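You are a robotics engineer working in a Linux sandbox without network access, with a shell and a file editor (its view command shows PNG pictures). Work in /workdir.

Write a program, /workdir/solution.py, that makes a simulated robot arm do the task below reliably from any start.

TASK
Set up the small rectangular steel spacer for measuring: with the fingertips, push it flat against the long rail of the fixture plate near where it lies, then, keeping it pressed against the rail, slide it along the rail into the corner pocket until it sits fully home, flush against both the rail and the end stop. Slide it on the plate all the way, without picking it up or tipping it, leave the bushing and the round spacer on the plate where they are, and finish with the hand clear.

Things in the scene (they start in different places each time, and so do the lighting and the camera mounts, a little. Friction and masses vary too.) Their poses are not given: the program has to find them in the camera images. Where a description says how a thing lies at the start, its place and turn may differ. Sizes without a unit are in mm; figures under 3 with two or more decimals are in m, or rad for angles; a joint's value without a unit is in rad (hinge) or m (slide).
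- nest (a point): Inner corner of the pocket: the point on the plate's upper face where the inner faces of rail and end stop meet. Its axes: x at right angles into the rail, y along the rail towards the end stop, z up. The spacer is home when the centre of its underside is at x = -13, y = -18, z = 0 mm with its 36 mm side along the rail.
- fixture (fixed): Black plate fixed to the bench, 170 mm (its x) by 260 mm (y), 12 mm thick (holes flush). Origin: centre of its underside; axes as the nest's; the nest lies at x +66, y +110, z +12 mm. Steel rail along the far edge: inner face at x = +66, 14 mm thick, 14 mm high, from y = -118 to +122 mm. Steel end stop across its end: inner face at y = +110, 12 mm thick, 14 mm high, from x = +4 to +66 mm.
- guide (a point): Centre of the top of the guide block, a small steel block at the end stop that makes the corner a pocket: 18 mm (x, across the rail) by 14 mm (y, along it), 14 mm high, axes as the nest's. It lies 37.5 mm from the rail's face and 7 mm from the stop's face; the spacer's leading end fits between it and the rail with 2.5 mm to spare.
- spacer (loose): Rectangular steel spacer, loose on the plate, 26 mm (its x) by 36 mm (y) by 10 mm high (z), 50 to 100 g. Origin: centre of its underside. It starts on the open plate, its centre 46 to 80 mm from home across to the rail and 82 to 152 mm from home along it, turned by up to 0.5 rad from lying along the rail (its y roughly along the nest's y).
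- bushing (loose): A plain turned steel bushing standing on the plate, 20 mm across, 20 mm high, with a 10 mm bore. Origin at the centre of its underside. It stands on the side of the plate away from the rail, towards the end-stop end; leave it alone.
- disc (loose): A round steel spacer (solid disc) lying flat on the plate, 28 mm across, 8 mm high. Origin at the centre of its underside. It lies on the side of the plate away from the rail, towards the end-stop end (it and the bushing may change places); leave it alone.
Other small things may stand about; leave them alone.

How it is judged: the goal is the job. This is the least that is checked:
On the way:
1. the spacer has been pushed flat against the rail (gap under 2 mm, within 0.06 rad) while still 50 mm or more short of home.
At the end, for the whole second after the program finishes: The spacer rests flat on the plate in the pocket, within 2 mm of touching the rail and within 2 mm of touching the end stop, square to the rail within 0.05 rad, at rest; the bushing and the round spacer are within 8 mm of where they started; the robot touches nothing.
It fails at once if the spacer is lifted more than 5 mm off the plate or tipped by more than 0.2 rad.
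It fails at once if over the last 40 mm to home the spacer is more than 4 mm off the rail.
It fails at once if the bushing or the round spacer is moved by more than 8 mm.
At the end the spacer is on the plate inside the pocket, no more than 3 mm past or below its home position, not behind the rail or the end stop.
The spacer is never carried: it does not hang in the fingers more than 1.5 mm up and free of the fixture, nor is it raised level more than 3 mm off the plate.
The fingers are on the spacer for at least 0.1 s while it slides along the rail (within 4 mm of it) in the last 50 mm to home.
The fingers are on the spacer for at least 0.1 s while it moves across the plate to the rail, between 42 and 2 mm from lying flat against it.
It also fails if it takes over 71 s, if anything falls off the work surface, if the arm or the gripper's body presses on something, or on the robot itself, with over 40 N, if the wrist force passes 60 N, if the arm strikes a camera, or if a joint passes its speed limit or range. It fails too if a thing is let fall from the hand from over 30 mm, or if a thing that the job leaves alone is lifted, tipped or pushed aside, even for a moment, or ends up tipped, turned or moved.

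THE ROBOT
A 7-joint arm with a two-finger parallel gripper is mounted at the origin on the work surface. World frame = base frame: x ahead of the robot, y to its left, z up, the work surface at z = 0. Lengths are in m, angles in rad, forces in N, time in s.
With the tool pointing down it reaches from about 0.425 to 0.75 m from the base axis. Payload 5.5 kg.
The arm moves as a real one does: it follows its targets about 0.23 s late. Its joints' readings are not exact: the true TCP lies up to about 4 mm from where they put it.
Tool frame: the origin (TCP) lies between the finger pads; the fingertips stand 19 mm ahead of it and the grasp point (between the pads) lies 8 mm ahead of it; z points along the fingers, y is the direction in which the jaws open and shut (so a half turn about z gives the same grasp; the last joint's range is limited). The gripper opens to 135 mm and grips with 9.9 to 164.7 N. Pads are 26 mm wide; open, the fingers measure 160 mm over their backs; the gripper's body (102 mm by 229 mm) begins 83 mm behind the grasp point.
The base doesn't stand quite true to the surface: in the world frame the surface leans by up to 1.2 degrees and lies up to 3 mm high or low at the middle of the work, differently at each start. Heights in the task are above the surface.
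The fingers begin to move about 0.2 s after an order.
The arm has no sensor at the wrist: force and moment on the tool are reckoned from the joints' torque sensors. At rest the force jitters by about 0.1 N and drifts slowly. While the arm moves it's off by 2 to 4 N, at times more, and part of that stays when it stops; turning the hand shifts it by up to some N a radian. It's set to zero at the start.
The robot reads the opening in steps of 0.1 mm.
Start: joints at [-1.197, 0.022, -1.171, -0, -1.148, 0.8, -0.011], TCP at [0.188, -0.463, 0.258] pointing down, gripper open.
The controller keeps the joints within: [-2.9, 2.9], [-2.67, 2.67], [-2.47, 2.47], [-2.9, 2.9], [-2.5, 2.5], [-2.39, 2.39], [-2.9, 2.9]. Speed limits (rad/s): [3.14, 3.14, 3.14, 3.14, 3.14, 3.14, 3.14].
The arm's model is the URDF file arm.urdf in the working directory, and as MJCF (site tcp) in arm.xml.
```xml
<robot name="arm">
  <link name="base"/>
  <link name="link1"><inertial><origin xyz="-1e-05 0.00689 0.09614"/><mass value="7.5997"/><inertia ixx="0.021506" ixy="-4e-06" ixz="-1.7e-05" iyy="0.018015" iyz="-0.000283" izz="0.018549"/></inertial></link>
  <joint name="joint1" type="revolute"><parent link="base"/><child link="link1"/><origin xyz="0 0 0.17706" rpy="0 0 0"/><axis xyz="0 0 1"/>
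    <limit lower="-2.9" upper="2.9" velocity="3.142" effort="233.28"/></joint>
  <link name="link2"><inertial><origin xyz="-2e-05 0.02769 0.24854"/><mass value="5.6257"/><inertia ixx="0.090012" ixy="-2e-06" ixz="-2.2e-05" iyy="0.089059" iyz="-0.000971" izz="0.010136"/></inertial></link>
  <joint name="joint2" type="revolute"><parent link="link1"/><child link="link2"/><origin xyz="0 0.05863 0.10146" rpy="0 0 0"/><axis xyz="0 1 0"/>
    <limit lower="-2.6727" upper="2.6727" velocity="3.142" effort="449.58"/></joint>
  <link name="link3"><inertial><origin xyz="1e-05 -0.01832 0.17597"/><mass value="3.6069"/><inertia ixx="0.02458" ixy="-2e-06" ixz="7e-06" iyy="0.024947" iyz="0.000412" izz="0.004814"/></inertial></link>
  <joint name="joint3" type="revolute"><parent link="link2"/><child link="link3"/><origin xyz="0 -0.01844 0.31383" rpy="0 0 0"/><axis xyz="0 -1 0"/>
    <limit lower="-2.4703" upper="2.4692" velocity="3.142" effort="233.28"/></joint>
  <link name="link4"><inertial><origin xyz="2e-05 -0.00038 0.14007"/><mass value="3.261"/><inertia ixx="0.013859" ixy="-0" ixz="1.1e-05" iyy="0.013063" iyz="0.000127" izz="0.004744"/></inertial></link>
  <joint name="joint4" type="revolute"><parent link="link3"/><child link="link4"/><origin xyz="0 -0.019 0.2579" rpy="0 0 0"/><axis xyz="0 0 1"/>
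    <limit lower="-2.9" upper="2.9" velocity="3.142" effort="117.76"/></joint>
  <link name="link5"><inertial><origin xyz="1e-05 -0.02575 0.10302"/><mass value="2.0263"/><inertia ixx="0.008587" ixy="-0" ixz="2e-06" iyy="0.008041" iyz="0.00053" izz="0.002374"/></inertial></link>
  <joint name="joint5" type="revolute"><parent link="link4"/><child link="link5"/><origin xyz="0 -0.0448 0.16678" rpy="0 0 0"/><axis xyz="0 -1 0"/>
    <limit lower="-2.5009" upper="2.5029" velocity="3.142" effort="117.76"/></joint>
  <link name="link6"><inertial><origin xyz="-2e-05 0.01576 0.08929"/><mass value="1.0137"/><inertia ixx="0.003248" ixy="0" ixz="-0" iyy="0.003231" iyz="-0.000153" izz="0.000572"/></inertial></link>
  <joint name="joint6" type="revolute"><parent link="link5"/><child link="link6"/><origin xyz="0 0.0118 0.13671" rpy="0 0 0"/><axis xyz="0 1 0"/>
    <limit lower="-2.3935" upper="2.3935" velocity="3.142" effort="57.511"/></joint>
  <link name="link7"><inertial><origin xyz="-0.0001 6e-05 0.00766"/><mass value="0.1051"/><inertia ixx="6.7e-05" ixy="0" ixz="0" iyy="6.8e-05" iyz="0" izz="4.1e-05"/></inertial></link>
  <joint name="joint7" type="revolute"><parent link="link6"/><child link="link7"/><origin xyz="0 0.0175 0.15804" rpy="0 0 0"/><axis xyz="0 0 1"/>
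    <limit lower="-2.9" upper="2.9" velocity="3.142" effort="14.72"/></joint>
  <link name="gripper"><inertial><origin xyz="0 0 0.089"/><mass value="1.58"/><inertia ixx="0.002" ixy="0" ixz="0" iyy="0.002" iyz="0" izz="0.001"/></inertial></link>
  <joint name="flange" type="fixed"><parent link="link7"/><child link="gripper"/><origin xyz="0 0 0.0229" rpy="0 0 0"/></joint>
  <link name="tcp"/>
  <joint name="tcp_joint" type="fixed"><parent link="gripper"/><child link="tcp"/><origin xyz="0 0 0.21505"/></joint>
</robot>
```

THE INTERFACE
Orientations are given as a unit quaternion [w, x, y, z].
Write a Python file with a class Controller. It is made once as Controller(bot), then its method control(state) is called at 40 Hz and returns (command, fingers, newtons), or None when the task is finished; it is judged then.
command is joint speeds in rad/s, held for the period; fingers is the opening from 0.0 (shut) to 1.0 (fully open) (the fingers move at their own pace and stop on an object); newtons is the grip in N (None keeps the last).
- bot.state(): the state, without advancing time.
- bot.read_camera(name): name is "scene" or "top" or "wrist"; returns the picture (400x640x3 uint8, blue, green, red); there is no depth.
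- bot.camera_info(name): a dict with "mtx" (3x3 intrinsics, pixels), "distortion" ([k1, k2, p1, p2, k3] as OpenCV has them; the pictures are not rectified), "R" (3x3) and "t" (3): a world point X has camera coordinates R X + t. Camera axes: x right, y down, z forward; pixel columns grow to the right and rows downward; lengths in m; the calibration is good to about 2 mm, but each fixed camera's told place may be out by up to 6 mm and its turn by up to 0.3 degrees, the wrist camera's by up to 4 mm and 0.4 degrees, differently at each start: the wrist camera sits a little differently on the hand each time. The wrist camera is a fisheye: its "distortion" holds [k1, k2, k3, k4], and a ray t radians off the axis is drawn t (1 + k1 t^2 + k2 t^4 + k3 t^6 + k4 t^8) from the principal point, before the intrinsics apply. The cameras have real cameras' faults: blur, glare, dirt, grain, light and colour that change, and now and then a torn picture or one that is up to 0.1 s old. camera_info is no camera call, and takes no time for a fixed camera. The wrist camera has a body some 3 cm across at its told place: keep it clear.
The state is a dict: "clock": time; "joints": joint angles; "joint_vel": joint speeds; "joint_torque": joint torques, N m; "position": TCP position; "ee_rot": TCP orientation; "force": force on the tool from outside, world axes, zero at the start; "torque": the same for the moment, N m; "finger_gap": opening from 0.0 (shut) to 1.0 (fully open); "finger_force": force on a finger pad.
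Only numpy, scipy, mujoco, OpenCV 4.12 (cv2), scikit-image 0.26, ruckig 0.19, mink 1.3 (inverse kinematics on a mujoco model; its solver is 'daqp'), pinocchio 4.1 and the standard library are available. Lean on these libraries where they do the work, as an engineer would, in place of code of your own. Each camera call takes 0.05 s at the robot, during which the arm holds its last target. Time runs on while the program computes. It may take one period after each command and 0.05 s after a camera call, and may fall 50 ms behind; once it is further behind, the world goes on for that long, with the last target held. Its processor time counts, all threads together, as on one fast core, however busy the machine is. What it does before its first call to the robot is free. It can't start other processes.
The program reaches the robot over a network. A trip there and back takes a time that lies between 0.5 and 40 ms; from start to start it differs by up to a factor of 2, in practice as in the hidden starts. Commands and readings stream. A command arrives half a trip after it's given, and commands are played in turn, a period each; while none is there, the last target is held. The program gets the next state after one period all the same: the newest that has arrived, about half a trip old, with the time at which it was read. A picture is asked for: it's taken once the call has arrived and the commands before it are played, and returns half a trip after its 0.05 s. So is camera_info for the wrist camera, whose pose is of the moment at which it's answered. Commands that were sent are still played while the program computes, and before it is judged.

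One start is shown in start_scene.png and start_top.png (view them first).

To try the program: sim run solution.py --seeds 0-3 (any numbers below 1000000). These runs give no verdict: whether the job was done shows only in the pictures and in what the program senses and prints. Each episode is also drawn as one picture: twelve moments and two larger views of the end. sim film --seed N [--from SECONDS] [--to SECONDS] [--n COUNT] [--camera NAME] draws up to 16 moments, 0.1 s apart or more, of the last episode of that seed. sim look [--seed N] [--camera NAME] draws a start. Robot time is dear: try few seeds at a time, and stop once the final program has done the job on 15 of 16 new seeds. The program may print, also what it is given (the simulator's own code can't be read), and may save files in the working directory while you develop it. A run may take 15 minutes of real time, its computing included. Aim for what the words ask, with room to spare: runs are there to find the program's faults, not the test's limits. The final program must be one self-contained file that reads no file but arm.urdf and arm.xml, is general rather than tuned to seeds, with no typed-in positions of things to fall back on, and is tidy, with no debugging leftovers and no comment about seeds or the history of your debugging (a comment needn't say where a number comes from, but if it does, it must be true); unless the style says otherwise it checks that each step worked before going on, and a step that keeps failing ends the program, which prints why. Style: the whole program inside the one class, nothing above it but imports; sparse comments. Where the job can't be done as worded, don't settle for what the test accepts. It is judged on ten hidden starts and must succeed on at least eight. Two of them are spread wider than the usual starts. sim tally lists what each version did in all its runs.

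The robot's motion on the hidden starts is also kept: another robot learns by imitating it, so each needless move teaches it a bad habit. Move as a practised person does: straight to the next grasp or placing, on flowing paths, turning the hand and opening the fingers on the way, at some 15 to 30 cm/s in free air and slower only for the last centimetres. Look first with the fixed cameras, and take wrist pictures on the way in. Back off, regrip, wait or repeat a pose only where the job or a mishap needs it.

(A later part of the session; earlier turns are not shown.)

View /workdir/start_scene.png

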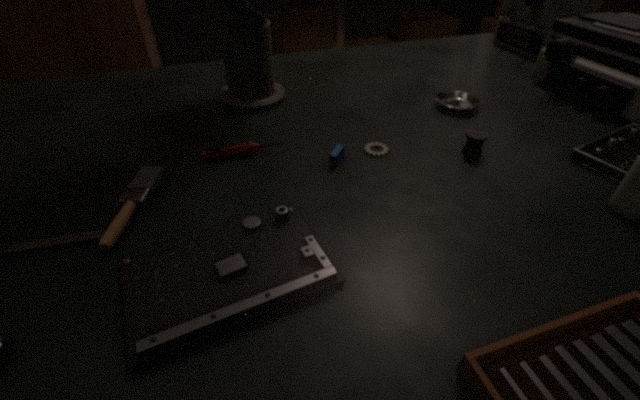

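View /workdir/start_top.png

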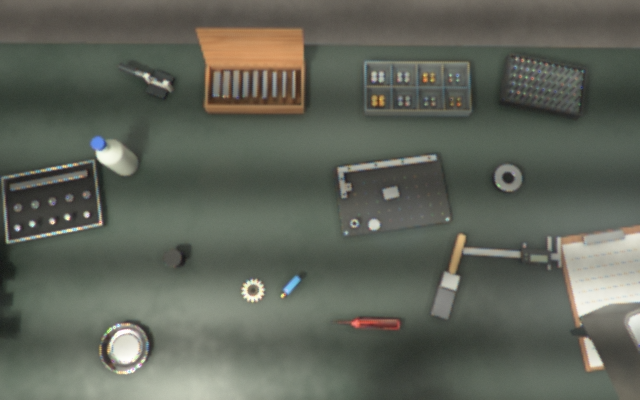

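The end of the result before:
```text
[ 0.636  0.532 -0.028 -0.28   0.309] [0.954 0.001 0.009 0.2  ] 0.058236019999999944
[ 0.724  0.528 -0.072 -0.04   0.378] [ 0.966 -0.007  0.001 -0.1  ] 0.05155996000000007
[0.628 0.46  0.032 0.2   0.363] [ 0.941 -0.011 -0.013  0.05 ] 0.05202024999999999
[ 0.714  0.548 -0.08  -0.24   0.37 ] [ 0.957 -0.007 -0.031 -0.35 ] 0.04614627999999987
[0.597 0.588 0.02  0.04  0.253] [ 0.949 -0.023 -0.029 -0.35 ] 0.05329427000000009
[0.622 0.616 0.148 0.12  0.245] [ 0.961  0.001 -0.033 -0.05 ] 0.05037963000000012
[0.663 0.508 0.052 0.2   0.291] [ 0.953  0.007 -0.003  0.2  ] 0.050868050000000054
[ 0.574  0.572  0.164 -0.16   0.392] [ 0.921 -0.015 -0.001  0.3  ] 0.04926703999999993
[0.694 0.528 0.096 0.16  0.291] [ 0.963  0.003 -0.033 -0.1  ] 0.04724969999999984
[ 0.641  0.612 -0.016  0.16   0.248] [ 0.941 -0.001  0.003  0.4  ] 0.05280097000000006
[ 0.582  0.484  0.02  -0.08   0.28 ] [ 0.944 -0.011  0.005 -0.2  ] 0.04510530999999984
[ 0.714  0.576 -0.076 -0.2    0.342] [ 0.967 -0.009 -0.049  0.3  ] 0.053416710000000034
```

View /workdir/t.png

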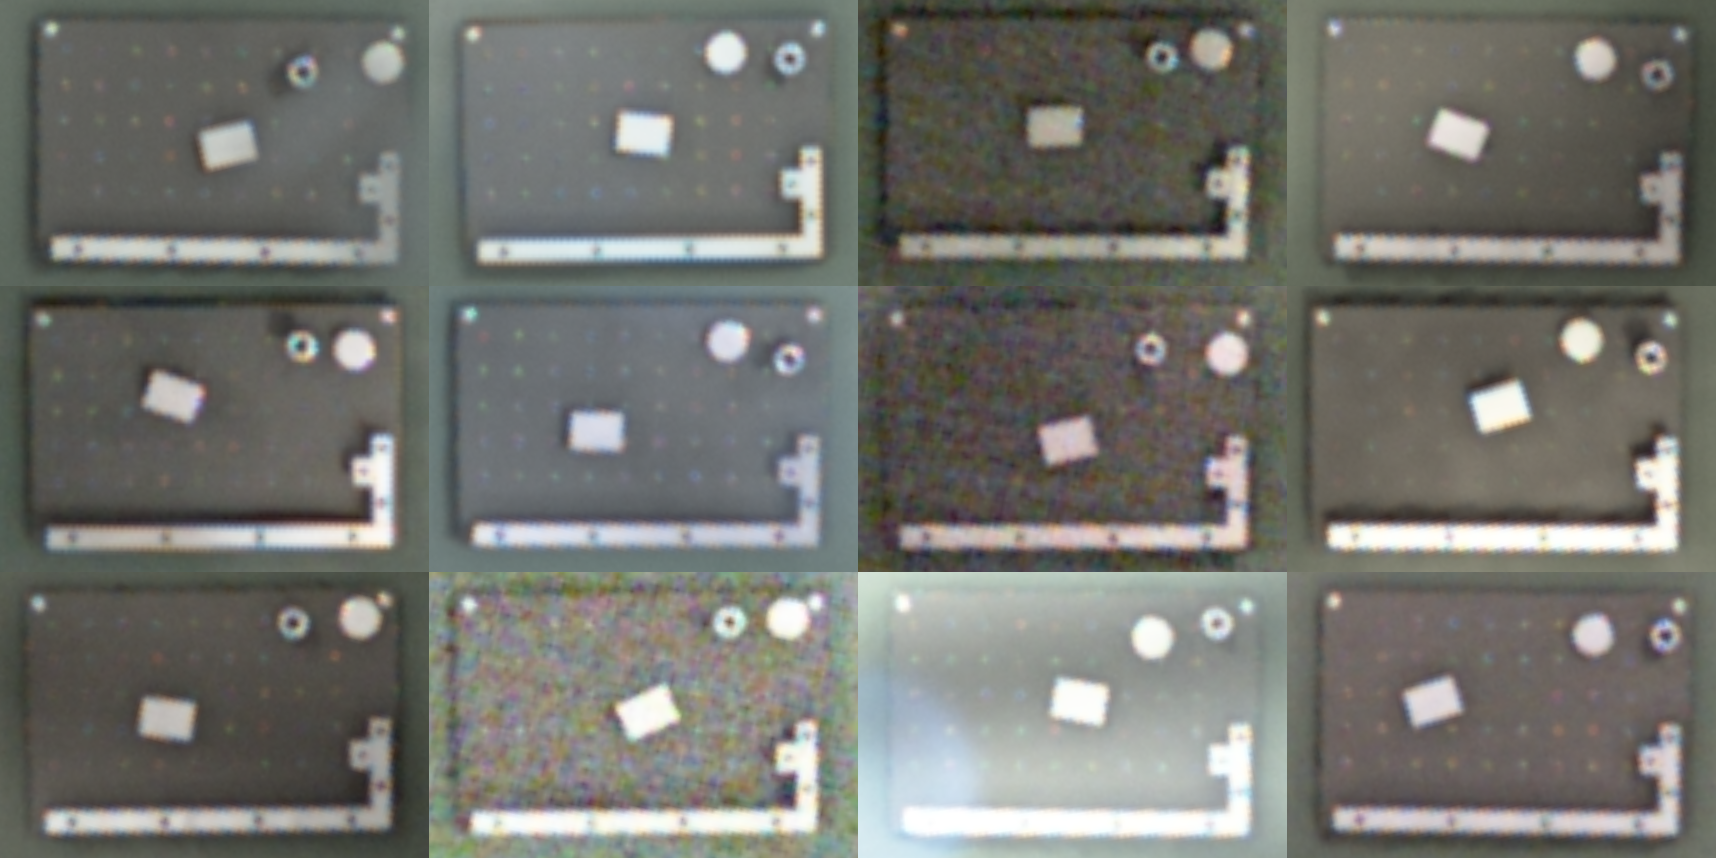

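```bash
cd /workdir; cat > base.txt <<'E'
import numpy as np, pickle, time, os, mujoco, mink, sys
sys.path.insert(0,'/workdir')
E
(cat base.txt; sed '/^if __name__/,$d' coarse.py; cat <<'E'
class Base:
    def __init__(s,bot):
        s.bot=bot
        s.m=mujoco.MjModel.from_xml_path('arm.xml'); s.cfg=mink.Configuration(s.m)
        s.task=mink.FrameTask('tcp','site',1.,.5); s.post=mink.PostureTask(s.m,1e-3)
        s.st=bot.state(); s.q=s.st['joints'].copy(); s.cfg.update(s.q); s.post.set_target(s.q)
        T=s.cfg.get_transform_frame_to_world('tcp','site'); R=T.rotation().as_matrix()
        s.x=np.r_[T.translation(),np.arctan2(R[1,0],R[0,0])]
        s.gap=1.; s.log=[]; s.pics=[]; s.tag=''; s.gen=s.run()
    def control(s,st):
        s.st=st
        try: next(s.gen)
        except StopIteration:
            pickle.dump((s.log,s.pics,s.extra),open('data/e%s_%.3f_%.3f.pkl'%(s.NAME,*s.extra['f'][1:3]),'wb')); return None
        c,n=np.cos(s.x[3]),np.sin(s.x[3])
        s.task.set_target(mink.SE3.from_rotation_and_translation(mink.SO3.from_matrix(np.array([[c,n,0],[n,-c,0],[0,0,-1.]])),s.x[:3]))
        for _ in range(2):
            s.post.set_target(s.cfg.q)
            s.cfg.integrate_inplace(mink.solve_ik(s.cfg,[s.task,s.post],.025,'daqp',1e-9),.025)
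        v=(s.cfg.q-s.q)/.025; s.q=s.cfg.q.copy()
        s.log.append(dict(st,x=s.x.copy(),q=s.q.copy(),tag=s.tag))
        return v,s.gap,10.
    def move(s,x,T):
        a=s.x.copy(); n=int(T/.025)
        for i in range(1,n+1):
            u=i/n; s.x=a+(np.array(x)-a)*(10*u**3-15*u**4+6*u**5); yield
    def wait(s,T):
        for i in range(int(T/.025)): yield
    def pic(s,n=1):
        for _ in range(n):
            im=s.bot.read_camera('wrist'); s.pics.append((im,s.bot.camera_info('wrist'),s.bot.state(),s.tag))
E
) > base.py
(cat base.py; cat <<'E'
class Controller(Base):
    NAME='1'
    def run(s):
        f,sp=find([s.bot.read_camera('top')],s.bot.camera_info('top')); s.extra=dict(f=f,sp=sp); print(f,sp)
        s.pic()
        W=lambda x,y,z,a:np.r_[np.array(f[1:3])+rot(f[3])@[x,y],z+.031,a+f[3]+np.pi]
        x,y=sp[1]-.04,sp[2]
        s.tag='go'; yield from s.move(W(x,y,.15,0),2.5); yield from s.wait(.8); s.pic()
        yield from s.move(W(x,y,.08,0),.8); yield from s.wait(.6); s.pic()
        s.gap=12/135
        yield from s.move(W(x,y,.015,0),1.2); yield from s.wait(.8); s.pic()
        s.tag='down'; F=s.st['force'].copy()
        for i in range(200):
            s.x[2]-=.008*.025; yield
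            if s.st['force'][2]-F[2]>10: break
        z=s.st['position'][2]; print('z',z,s.x[2])
        s.x[2]=z; s.tag='hold'; yield from s.wait(.6); s.pic()
        s.tag='up'; t=s.x.copy(); t[2]+=.003; yield from s.move(t,.3); yield from s.wait(.5)
        s.tag='push'; d=rot(f[3])@[1,0]
        yield from s.move(W(.066-.039-.012,y,t[2]-.031,0),1.8); yield from s.wait(.1);F=s.st['force'].copy()
        s.tag='creep'
        for i in range(200):
            s.x[:2]+=d*.008*.025; yield
            if (s.st['force']-F)[:2]@d<-12: break
        s.x[:2]=s.st['position'][:2]; s.tag='hold2'; yield from s.wait(.6); s.pic()
        s.tag='back'; t=s.x.copy(); t[:2]-=d*.004; yield from s.move(t,.4); yield from s.wait(.4);s.pic()
        t[2]+=.1; s.gap=1; yield from s.move(t,1); yield from s.wait(.6);s.pic()
E
) > exp1.py; sim run exp1.py --seeds 1-1 --film; ls data pics
```

```text
seed 1: stopped at 11.33 s: the force at the wrist passed 60 N (11.33 s)
  peaks (forces smoothed over 0.04 s; joint_speed as a share of its limit): {'wrist_N': 61.41, 'joint_speed': 0.27}
  printed:
    (0.7241473197937012, np.float64(0.5280000000000002), np.float64(-0.07199999999999962), np.float64(-0.03999999999999937), 0.3778470456600189) (0.9656892418861389, np.float64(-0.006999999999999951), np.float64(0.001000000000000098), np.float64(-0.09999999999999942))
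    z 0.03141293519788049 0.028600000000000105
seed 1 drawn, picture: /workdir/pics/film_13_1.png
1 run
data:
p0_1086.pkl
p10_5311.pkl
p11_5308.pkl
p1_1592.pkl
p2_1594.pkl
p3_1593.pkl
p4_1596.pkl
p5_3474.pkl
p6_3477.pkl
p7_3480.pkl
p8_3483.pkl
p9_5254.pkl

pics:
film_13_1.png
look_1.png
look_2.png
```

View /workdir/pics/film_13_1.png

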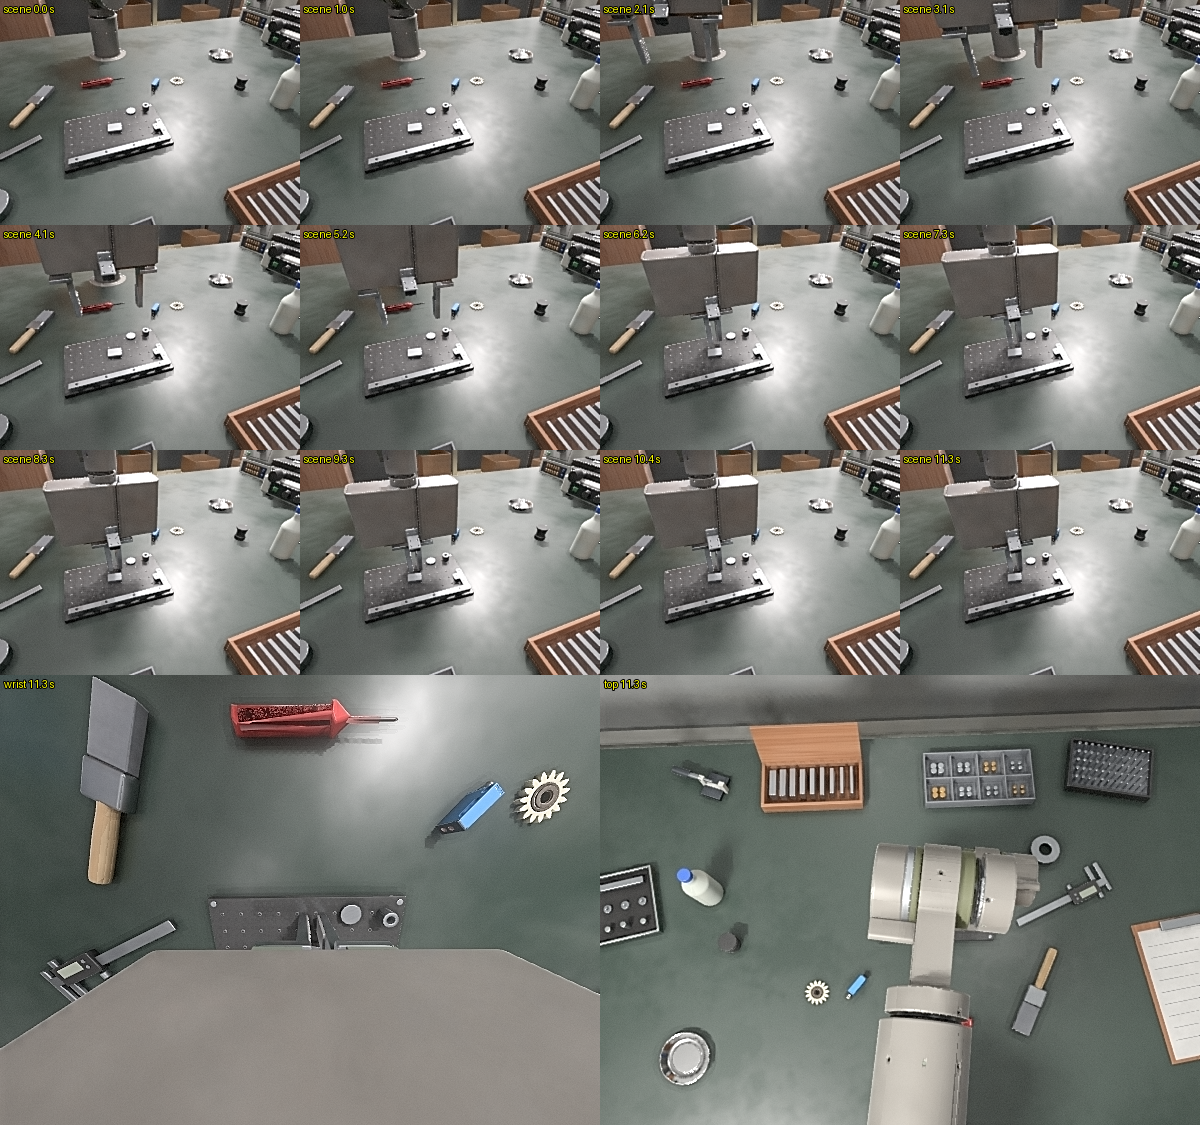

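```bash
cd /workdir; python3 - <<'E'
s=open('base.py').read()
s=s.replace("""        c,n=np.cos""","""        if np.linalg.norm(st['force'])>38:
            pickle.dump((s.log,s.pics,s.extra),open('data/e%s_%.3f_%.3f.pkl'%(s.NAME,*s.extra['f'][1:3]),'wb')); print('abort',s.tag); return None
        c,n=np.cos""")
old=open('base.py').read()
open('base.py','w').write(s)
e=open('exp1.py').read().replace(old,s).replace('s.x[2]-=.008*.025','s.x[2]-=(.008 if i<55 else .003)*.025').replace('range(200)','range(400)').replace('>10: break','>6: break').replace('d*.008*','d*.004*').replace('<-12','<-8')
open('exp1.py','w').write(e)
E
sim run exp1.py --seeds 1-1; python3 -c "import matplotlib; print(matplotlib.__version__)"
cat > lg.py <<'E'
import pickle,sys,numpy as np
np.set_printoptions(precision=2,suppress=True,linewidth=200)
L,P,X=pickle.load(open(sys.argv[1],'rb'))
for l in L[int(sys.argv[3]) if len(sys.argv)>3 else 0::int(sys.argv[2])]: print('%.3f %-6s'%(l['clock'],l['tag']),l['x'][:3]*1e3,(l['position']-l['x'][:3])*1e3,l['force'],'%.1f %.1f'%(l['finger_gap']*135,l['finger_force']))
E
python3 lg.py data/e1_* 3
```

```text
seed 1: ran (12.23 s)
  peaks (forces smoothed over 0.04 s; joint_speed as a share of its limit): {'wrist_N': 60.65, 'joint_speed': 0.27}
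  printed:
    (0.7241473197937012, np.float64(0.5280000000000002), np.float64(-0.07199999999999962), np.float64(-0.03999999999999937), 0.3778470456600189) (0.9656892418861389, np.float64(-0.006999999999999951), np.float64(0.001000000000000098), np.float64(-0.09999999999999942))
    z 0.03145956266680593 0.029975000000000154
    abort push
seed 1 drawn, picture: /workdir/pics/film_14_1.png
1 run
0.000 go     [ 187.58 -463.11  256.96] [-0. -0.  0.] [0. 0. 0.] 134.9 0.0
0.183 go     [ 187.75 -462.88  256.92] [-0.17 -0.24  0.05] [-0.    0.02  0.05] 134.9 0.0
0.258 go     [ 188.48 -461.9   256.73] [-0.9  -1.22  0.23] [-0.17  0.07 -0.03] 134.9 0.0
0.333 go     [ 190.09 -459.74  256.31] [-2.51 -3.37  0.66] [ 0.03 -0.07 -0.08] 134.9 0.0
0.408 go     [ 192.83 -456.06  255.6 ] [-5.25 -7.05  1.36] [-0.04  0.05  0.1 ] 134.9 0.0
0.483 go     [ 196.9  -450.6   254.55] [ -8.63 -12.19   3.01] [0.69 0.12 0.54] 134.9 0.0
0.558 go     [ 202.41 -443.21  253.12] [-12.27 -17.83   4.69] [-0.23 -0.8   0.22] 134.9 0.0
0.633 go     [ 209.42 -433.79  251.31] [-16.38 -23.5    5.65] [-0.19  0.61  0.29] 134.9 0.0
0.708 go     [ 217.96 -422.33  249.1 ] [-20.89 -29.21   6.57] [-1.78 -0.42 -0.76] 134.9 0.0
0.783 go     [ 227.98 -408.88  246.51] [-25.43 -35.29   7.6 ] [-0.73  0.79  0.35] 134.9 0.0
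0.858 go     [ 239.4  -393.55  243.55] [-29.96 -41.47   8.73] [-1.64  0.07 -0.17] 134.9 0.0
0.933 go     [ 252.1  -376.5   240.26] [-34.32 -47.55   9.9 ] [-1.16 -0.08 -0.56] 134.9 0.0
1.008 go     [ 265.95 -357.91  236.68] [-38.41 -53.39  11.07] [-0.84 -1.23 -0.26] 134.9 0.0
1.083 go     [ 280.75 -338.05  232.85] [-42.08 -58.71  12.12] [ 0.56 -0.31  1.07] 134.9 0.0
1.158 go     [ 296.31 -317.16  228.82] [-45.23 -63.35  13.05] [ 0.36 -0.05  0.58] 134.9 0.0
1.233 go     [ 312.41 -295.54  224.65] [-47.8  -67.19  13.8 ] [ 0.2   1.29 -0.61] 134.9 0.0
1.308 go     [ 328.83 -273.5   220.41] [-49.72 -70.15  14.35] [0.6  1.91 0.37] 134.9 0.0
1.383 go     [ 345.32 -251.36  216.14] [-50.97 -72.16  14.73] [1.58 1.66 0.82] 134.9 0.0
1.458 go     [ 361.66 -229.43  211.91] [-51.52 -73.17  14.89] [-0.22  1.97 -0.29] 134.9 0.0
1.533 go     [ 377.61 -208.02  207.78] [-51.36 -73.16  14.87] [1.41 3.19 0.29] 134.9 0.0
1.608 go     [ 392.94 -187.44  203.81] [-50.57 -72.06  14.63] [ 1.53  2.61 -0.19] 134.9 0.0
1.683 go     [ 407.44 -167.97  200.06] [-49.84 -69.44  14.32] [ 1.2   1.84 -1.14] 134.9 0.0
1.758 go     [ 420.92 -149.88  196.57] [-49.1  -65.58  15.38] [0.56 2.52 0.63] 134.9 0.0
1.833 go     [ 433.21 -133.37  193.39] [-46.46 -61.67  15.95] [0.83 2.33 0.44] 134.9 0.0
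1.908 go     [ 444.18 -118.66  190.55] [-43.39 -56.89  14.65] [1.94 2.59 1.63] 134.9 0.0
1.983 go     [ 453.71 -105.86  188.08] [-41.14 -50.87  11.66] [2.15 2.41 0.37] 134.9 0.0
2.058 go     [461.74 -95.08 186.01] [-38.2  -44.53   9.17] [ 1.03  3.02 -1.56] 134.9 0.0
2.133 go     [468.25 -86.34 184.32] [-33.78 -38.22   7.72] [ 0.88  4.6  -0.57] 134.9 0.0
2.208 go     [473.27 -79.61 183.02] [-28.79 -31.81   6.5 ] [2.81 4.41 0.33] 134.9 0.0
2.283 go     [476.87 -74.76 182.09] [-23.65 -25.38   5.26] [ 0.73  4.68 -0.22] 134.9 0.0
2.358 go     [479.22 -71.62 181.48] [-18.55 -19.21   4.08] [ 1.43  4.25 -0.17] 134.9 0.0
2.433 go     [480.5  -69.9  181.15] [-12.64 -13.8    3.16] [ 1.16  4.72 -0.22] 134.9 0.0
2.508 go     [481.   -69.22 181.02] [-7.12 -9.23  2.34] [ 0.75  5.22 -0.7 ] 134.9 0.0
2.583 go     [481.08 -69.12 181.  ] [-3.01 -5.64  1.6 ] [ 2.94  4.54 -0.38] 134.9 0.0
2.658 go     [481.08 -69.12 181.  ] [-1.48 -3.11  1.09] [ 1.17  3.72 -0.4 ] 134.9 0.0
2.733 go     [481.08 -69.12 181.  ] [-0.64 -1.65  0.76] [ 0.45  4.88 -1.1 ] 134.9 0.0
2.808 go     [481.08 -69.12 181.  ] [-0.07 -0.92  0.63] [ 1.31  4.86 -0.35] 134.9 0.0
2.883 go     [481.08 -69.12 181.  ] [ 0.21 -0.55  0.56] [ 0.73  4.31 -0.07] 134.9 0.0
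2.958 go     [481.08 -69.12 181.  ] [ 0.32 -0.33  0.53] [ 0.25  4.26 -0.05] 134.9 0.0
3.033 go     [481.08 -69.12 181.  ] [ 0.38 -0.22  0.53] [0.81 4.52 0.18] 134.9 0.0
3.108 go     [481.08 -69.12 181.  ] [ 0.41 -0.17  0.52] [0.44 4.45 0.01] 134.9 0.0
3.183 go     [481.08 -69.12 181.  ] [ 0.42 -0.11  0.53] [0.62 4.66 0.19] 134.9 0.0
3.258 go     [481.08 -69.12 181.  ] [ 0.42 -0.09  0.51] [0.87 4.45 0.2 ] 134.9 0.0
3.333 go     [481.08 -69.12 181.  ] [ 0.42 -0.06  0.53] [0.54 4.47 0.14] 134.9 0.0
3.408 go     [481.08 -69.12 180.98] [ 0.43 -0.05  0.56] [0.57 4.46 0.35] 134.9 0.0
3.533 go     [481.08 -69.12 179.88] [ 0.42 -0.03  1.66] [0.66 4.71 0.2 ] 134.9 0.0
3.608 go     [481.08 -69.12 175.87] [ 0.44 -0.03  5.68] [0.68 4.81 0.14] 134.9 0.0
3.683 go     [481.08 -69.12 168.4 ] [ 0.52 -0.04 13.15] [ 0.7   4.82 -0.24] 134.9 0.0
3.758 go     [481.08 -69.12 158.02] [ 0.89 -0.09 23.56] [ 1.33  5.4  -0.14] 134.9 0.0
3.833 go     [481.08 -69.12 146.  ] [-0.12  0.06 32.4 ] [0.72 4.68 0.82] 134.9 0.0
3.908 go     [481.08 -69.12 133.98] [ 0.22  0.01 37.1 ] [1.89 4.52 1.84] 134.9 0.0
3.983 go     [481.08 -69.12 123.6 ] [ 0.69 -0.06 37.62] [1.23 4.48 1.32] 134.9 0.0
4.058 go     [481.08 -69.12 116.13] [ 0.61 -0.05 33.74] [ 1.9   4.31 -0.25] 134.9 0.0
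4.133 go     [481.08 -69.12 112.12] [ 0.47 -0.03 26.59] [1.91 3.67 0.33] 134.9 0.0
4.208 go     [481.08 -69.12 111.02] [ 0.39 -0.01 17.96] [ 1.97  4.29 -1.71] 134.9 0.0
4.283 go     [481.08 -69.12 111.  ] [ 0.31 -0.02 10.62] [ 0.61  5.72 -0.12] 134.9 0.0
4.358 go     [481.08 -69.12 111.  ] [ 0.29 -0.    5.91] [ 0.96  5.3  -1.67] 134.9 0.0
4.433 go     [481.08 -69.12 111.  ] [ 0.35 -0.01  3.33] [ 1.38  3.74 -0.76] 134.9 0.0
4.508 go     [481.08 -69.12 111.  ] [ 0.44 -0.03  2.03] [ 1.96  3.17 -0.41] 134.9 0.0
4.583 go     [481.08 -69.12 111.  ] [ 0.52 -0.04  1.38] [1.73 4.3  0.11] 134.9 0.0
4.658 go     [481.08 -69.12 111.  ] [ 0.55 -0.04  1.04] [1.23 3.96 0.42] 134.9 0.0
4.733 go     [481.08 -69.12 111.  ] [ 0.56 -0.04  0.85] [1.31 4.4  0.35] 134.9 0.0
4.808 go     [481.08 -69.12 111.  ] [ 0.53 -0.03  0.72] [1.54 4.68 0.85] 134.9 0.0
4.942 go     [481.08 -69.12 110.85] [ 0.51 -0.04  0.77] [1.83 4.38 1.11] 134.9 0.0
5.017 go     [481.08 -69.12 109.89] [ 0.51 -0.04  1.69] [1.65 4.2  1.17] 134.9 0.0
5.092 go     [481.08 -69.12 107.65] [ 0.5  -0.04  3.84] [1.51 4.27 1.46] 134.9 0.0
5.167 go     [481.08 -69.12 103.9 ] [ 0.52 -0.04  7.13] [1.75 5.18 2.19] 126.8 0.0
5.242 go     [481.08 -69.12  98.69] [ 0.53 -0.05 11.16] [1.54 5.56 1.48] 113.2 0.0
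5.317 go     [481.08 -69.12  92.25] [ 0.56 -0.04 15.34] [2.04 5.49 2.12] 98.3 0.0
5.392 go     [481.08 -69.12  84.93] [ 0.57 -0.05 19.12] [2.13 4.19 1.51] 83.3 0.0
5.467 go     [481.08 -69.12  77.2 ] [ 0.58 -0.04 22.05] [1.72 4.36 1.11] 68.1 0.0
5.542 go     [481.08 -69.12  69.56] [ 0.58 -0.05 23.78] [2.96 4.36 0.51] 52.9 0.0
5.617 go     [481.08 -69.12  62.48] [ 0.59 -0.04 24.1 ] [0.78 4.05 0.8 ] 37.9 0.0
5.692 go     [481.08 -69.12  56.42] [ 0.59 -0.06 22.99] [1.85 4.47 0.84] 22.7 0.0
5.767 go     [481.08 -69.12  51.68] [ 0.58 -0.04 20.55] [1.65 3.75 0.7 ] 14.2 0.0
5.842 go     [481.08 -69.12  48.44] [ 0.55 -0.04 17.05] [1.36 4.56 0.9 ] 12.4 0.0
5.917 go     [481.08 -69.12  46.66] [ 0.54 -0.04 12.94] [1.02 5.21 0.95] 12.1 0.0
5.992 go     [481.08 -69.12  46.05] [ 0.52 -0.03  8.79] [0.24 4.34 0.76] 12.0 0.0
6.067 go     [481.08 -69.12  46.  ] [ 0.52 -0.04  5.36] [3.11 4.85 0.31] 12.0 0.0
6.142 go     [481.08 -69.12  46.  ] [ 0.54 -0.04  3.14] [ 0.88  4.75 -0.47] 12.0 0.0
6.217 go     [481.08 -69.12  46.  ] [ 0.56 -0.06  1.9 ] [0.53 4.78 0.49] 12.0 0.0
6.292 go     [481.08 -69.12  46.  ] [ 0.6  -0.04  1.26] [0.05 5.38 0.17] 12.0 0.0
6.367 go     [481.08 -69.12  46.  ] [ 0.63 -0.04  0.94] [ 0.12  4.74 -0.04] 12.0 0.0
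6.442 go     [481.08 -69.12  46.  ] [ 0.64 -0.06  0.78] [0.17 5.24 0.43] 12.0 0.0
6.517 go     [481.08 -69.12  46.  ] [ 0.61 -0.05  0.68] [0.59 4.8  0.4 ] 12.0 0.0
6.592 go     [481.08 -69.12  46.  ] [ 0.61 -0.05  0.62] [1.07 5.09 0.28] 12.0 0.0
6.667 go     [481.08 -69.12  46.  ] [ 0.6  -0.05  0.58] [1.02 5.19 0.72] 12.0 0.0
6.742 go     [481.08 -69.12  46.  ] [ 0.58 -0.05  0.57] [1.03 5.16 0.59] 12.0 0.0
6.817 go     [481.08 -69.12  46.  ] [ 0.58 -0.04  0.56] [1.14 5.25 0.54] 12.0 0.0
6.942 down   [481.08 -69.12  45.6 ] [ 0.57 -0.05  0.93] [1.39 5.41 0.49] 12.0 0.0
7.017 down   [481.08 -69.12  45.  ] [ 0.56 -0.04  1.53] [1.54 5.18 0.74] 12.0 0.0
7.092 down   [481.08 -69.12  44.4 ] [ 0.43 -0.02  1.98] [1.31 4.78 0.47] 12.0 0.0
7.167 down   [481.08 -69.12  43.8 ] [0.09 0.03 2.2 ] [1.06 4.72 0.08] 12.0 0.0
7.242 down   [481.08 -69.12  43.2 ] [0.21 0.01 2.32] [0.99 4.41 0.22] 12.0 0.0
7.317 down   [481.08 -69.12  42.6 ] [ 0.93 -0.11  2.45] [0.95 4.34 1.32] 12.0 0.0
7.392 down   [481.08 -69.12  42.  ] [ 0.79 -0.08  2.48] [1.12 3.72 1.06] 12.0 0.0
7.467 down   [481.08 -69.12  41.4 ] [ 0.65 -0.05  2.47] [0.31 4.34 0.47] 12.0 0.0
7.542 down   [481.08 -69.12  40.8 ] [ 0.63 -0.05  2.48] [0.53 4.82 0.79] 12.0 0.0
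7.617 down   [481.08 -69.12  40.2 ] [ 0.61 -0.05  2.49] [1.03 5.04 0.39] 12.0 0.0
7.692 down   [481.08 -69.12  39.6 ] [ 0.6  -0.04  2.49] [2.11 4.67 0.6 ] 12.0 0.0
7.767 down   [481.08 -69.12  39.  ] [ 0.59 -0.05  2.5 ] [2.54 4.57 1.95] 12.0 0.0
7.842 down   [481.08 -69.12  38.4 ] [ 0.59 -0.05  2.49] [2.14 4.8  1.14] 12.0 0.0
7.917 down   [481.08 -69.12  37.8 ] [ 0.58 -0.05  2.5 ] [1.87 3.82 0.87] 12.0 0.0
7.992 down   [481.08 -69.12  37.2 ] [ 0.58 -0.04  2.49] [3.24 3.57 1.92] 12.0 0.0
8.067 down   [481.08 -69.12  36.6 ] [ 0.57 -0.04  2.5 ] [2.09 4.28 1.79] 12.0 0.0
8.142 down   [481.08 -69.12  36.  ] [ 0.57 -0.04  2.49] [2.64 4.91 1.98] 12.0 0.0
8.217 down   [481.08 -69.12  35.4 ] [ 0.56 -0.05  2.48] [2.38 5.06 0.81] 12.0 0.0
8.292 down   [481.08 -69.12  34.93] [ 0.56 -0.05  2.37] [1.45 4.16 1.81] 12.0 0.0
8.367 down   [481.08 -69.12  34.7 ] [ 0.58 -0.04  2.  ] [1.23 3.64 1.73] 12.0 0.0
8.442 down   [481.08 -69.12  34.48] [ 0.58 -0.04  1.67] [1.3  4.62 0.41] 12.0 0.0
8.517 down   [481.08 -69.12  34.25] [ 0.57 -0.04  1.47] [1.12 4.58 1.26] 12.0 0.0
8.592 down   [481.08 -69.12  34.03] [ 0.57 -0.04  1.37] [1.32 4.49 1.2 ] 12.0 0.0
8.667 down   [481.08 -69.12  33.8 ] [ 0.56 -0.05  1.31] [0.94 4.53 1.25] 12.0 0.0
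8.742 down   [481.08 -69.12  33.58] [ 0.57 -0.05  1.28] [1.38 4.61 1.09] 12.0 0.0
8.817 down   [481.08 -69.12  33.35] [ 0.56 -0.04  1.27] [1.02 4.71 1.35] 12.0 0.0
8.892 down   [481.08 -69.12  33.13] [ 0.56 -0.04  1.27] [0.98 4.77 1.69] 12.0 0.0
8.967 down   [481.08 -69.12  32.9 ] [ 0.57 -0.04  1.27] [0.79 4.79 0.94] 12.0 0.0
9.042 down   [481.08 -69.12  32.68] [ 0.59 -0.04  1.28] [1.2  4.67 0.56] 12.0 0.0
9.117 down   [481.08 -69.12  32.45] [ 0.57 -0.05  1.26] [1.29 3.92 1.01] 12.0 0.0
9.192 down   [481.08 -69.12  32.23] [ 0.58 -0.04  1.26] [1.59 4.05 1.56] 12.0 0.0
9.267 down   [481.08 -69.12  32.  ] [ 0.56 -0.06  1.25] [1.53 4.59 0.87] 12.0 0.0
9.342 down   [481.08 -69.12  31.78] [ 0.57 -0.05  1.26] [1.26 4.91 1.33] 12.0 0.0
9.417 down   [481.08 -69.12  31.55] [ 0.56 -0.03  1.26] [1.28 4.74 0.88] 12.0 0.0
9.492 down   [481.08 -69.12  31.33] [ 0.57 -0.04  1.26] [1.85 4.38 0.83] 12.0 0.0
9.567 down   [481.08 -69.12  31.1 ] [ 0.59 -0.05  1.27] [1.85 4.45 1.19] 12.0 0.0
9.642 down   [481.08 -69.12  30.88] [ 0.57 -0.06  1.26] [1.81 4.69 1.46] 12.0 0.0
9.717 down   [481.08 -69.12  30.65] [ 0.56 -0.04  1.24] [1.94 5.13 1.73] 12.0 0.0
9.792 down   [481.08 -69.12  30.43] [ 0.58 -0.05  1.26] [1.04 4.64 1.68] 12.0 0.0
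9.867 down   [481.08 -69.12  30.2 ] [ 0.58 -0.05  1.29] [0.6  4.46 3.8 ] 12.0 1.3
9.942 down   [481.08 -69.12  29.98] [ 0.58 -0.04  1.48] [-0.19  4.69  6.33] 12.0 2.6
10.017 hold   [481.08 -69.12  31.46] [ 0.57 -0.05 -0.04] [-0.82  4.76  9.37] 12.0 4.2
10.092 hold   [481.08 -69.12  31.46] [ 0.61 -0.06 -0.02] [-0.84  4.7   9.94] 12.0 4.4
10.167 hold   [481.08 -69.12  31.46] [ 0.58 -0.05 -0.05] [-0.88  4.64 10.16] 12.0 4.4
10.242 hold   [481.08 -69.12  31.46] [ 0.57 -0.04 -0.04] [-0.79  4.63 10.  ] 12.0 4.4
10.317 hold   [481.08 -69.12  31.46] [ 0.59 -0.04 -0.04] [-0.81  4.53  9.97] 12.0 4.4
10.392 hold   [481.08 -69.12  31.46] [ 0.59 -0.05 -0.04] [-0.88  4.57  9.84] 12.0 4.4
10.467 hold   [481.08 -69.12  31.46] [ 0.59 -0.04 -0.04] [-0.8   4.57  9.94] 12.0 4.4
10.542 up     [481.08 -69.12  31.48] [ 0.58 -0.05 -0.05] [-0.82  4.57 10.01] 12.0 4.4
10.675 up     [481.08 -69.12  32.23] [ 0.59 -0.04 -0.81] [-0.78  4.61  9.97] 12.0 4.4
10.750 up     [481.08 -69.12  33.69] [ 0.57 -0.05 -2.27] [-0.66  4.68 10.04] 12.0 4.4
10.825 up     [481.08 -69.12  34.44] [ 0.58 -0.06 -3.02] [-0.8   4.61  9.92] 12.0 4.4
10.900 up     [481.08 -69.12  34.46] [ 0.58 -0.04 -3.04] [-0.6   4.57 10.07] 12.0 4.4
10.975 up     [481.08 -69.12  34.46] [ 0.57 -0.05 -3.04] [-0.61  4.58 10.16] 12.0 4.4
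11.050 up     [481.08 -69.12  34.46] [ 0.58 -0.04 -3.04] [-0.62  4.72  9.93] 12.0 4.4
11.125 up     [481.08 -69.12  34.46] [ 0.59 -0.05 -3.04] [-0.51  4.65  9.96] 12.0 4.4
11.200 up     [481.08 -69.12  34.46] [ 0.59 -0.05 -3.04] [-0.52  4.56  9.94] 12.0 4.4
11.275 up     [481.08 -69.12  34.46] [ 0.57 -0.05 -3.04] [-0.73  4.6   9.9 ] 12.0 4.4
11.350 up     [481.08 -69.12  34.46] [ 0.58 -0.04 -3.04] [-0.5   4.51  9.81] 12.0 4.4
11.425 push   [481.12 -69.12  34.46] [ 0.53 -0.04 -3.04] [-0.44  4.64  9.94] 12.0 4.4
11.500 push   [481.39 -69.13  34.46] [ 0.26 -0.02 -3.04] [-0.56  4.56  9.95] 12.0 4.4
11.575 push   [482.07 -69.16  34.46] [-0.41  0.   -3.04] [-0.47  4.45  9.91] 12.0 4.4
11.650 push   [483.28 -69.21  34.46] [-1.6   0.03 -3.03] [-0.49  4.53  9.88] 12.0 4.4
11.725 push   [485.07 -69.28  34.46] [-3.41  0.11 -3.04] [-0.58  4.47  9.95] 12.0 4.4
11.800 push   [487.49 -69.38  34.46] [-5.81  0.21 -3.07] [-4.07  4.71 15.39] 12.0 7.0
11.875 push   [490.51 -69.5   34.46] [-8.75  0.33 -3.11] [-10.77   2.33  21.99] 12.0 10.3
11.950 push   [494.08 -69.64  34.46] [-12.25   0.47  -3.15] [-13.83   4.33  26.54] 12.0 12.7
12.025 push   [498.13 -69.8   34.46] [-16.18   0.63  -3.18] [-17.57   3.74  31.51] 12.0 15.2
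Traceback (most recent call last):
  File "<string>", line 1, in <module>
    import matplotlib; print(matplotlib.__version__)
    ^^^^^^^^^^^^^^^^^
ModuleNotFoundError: No module named 'matplotlib'
```

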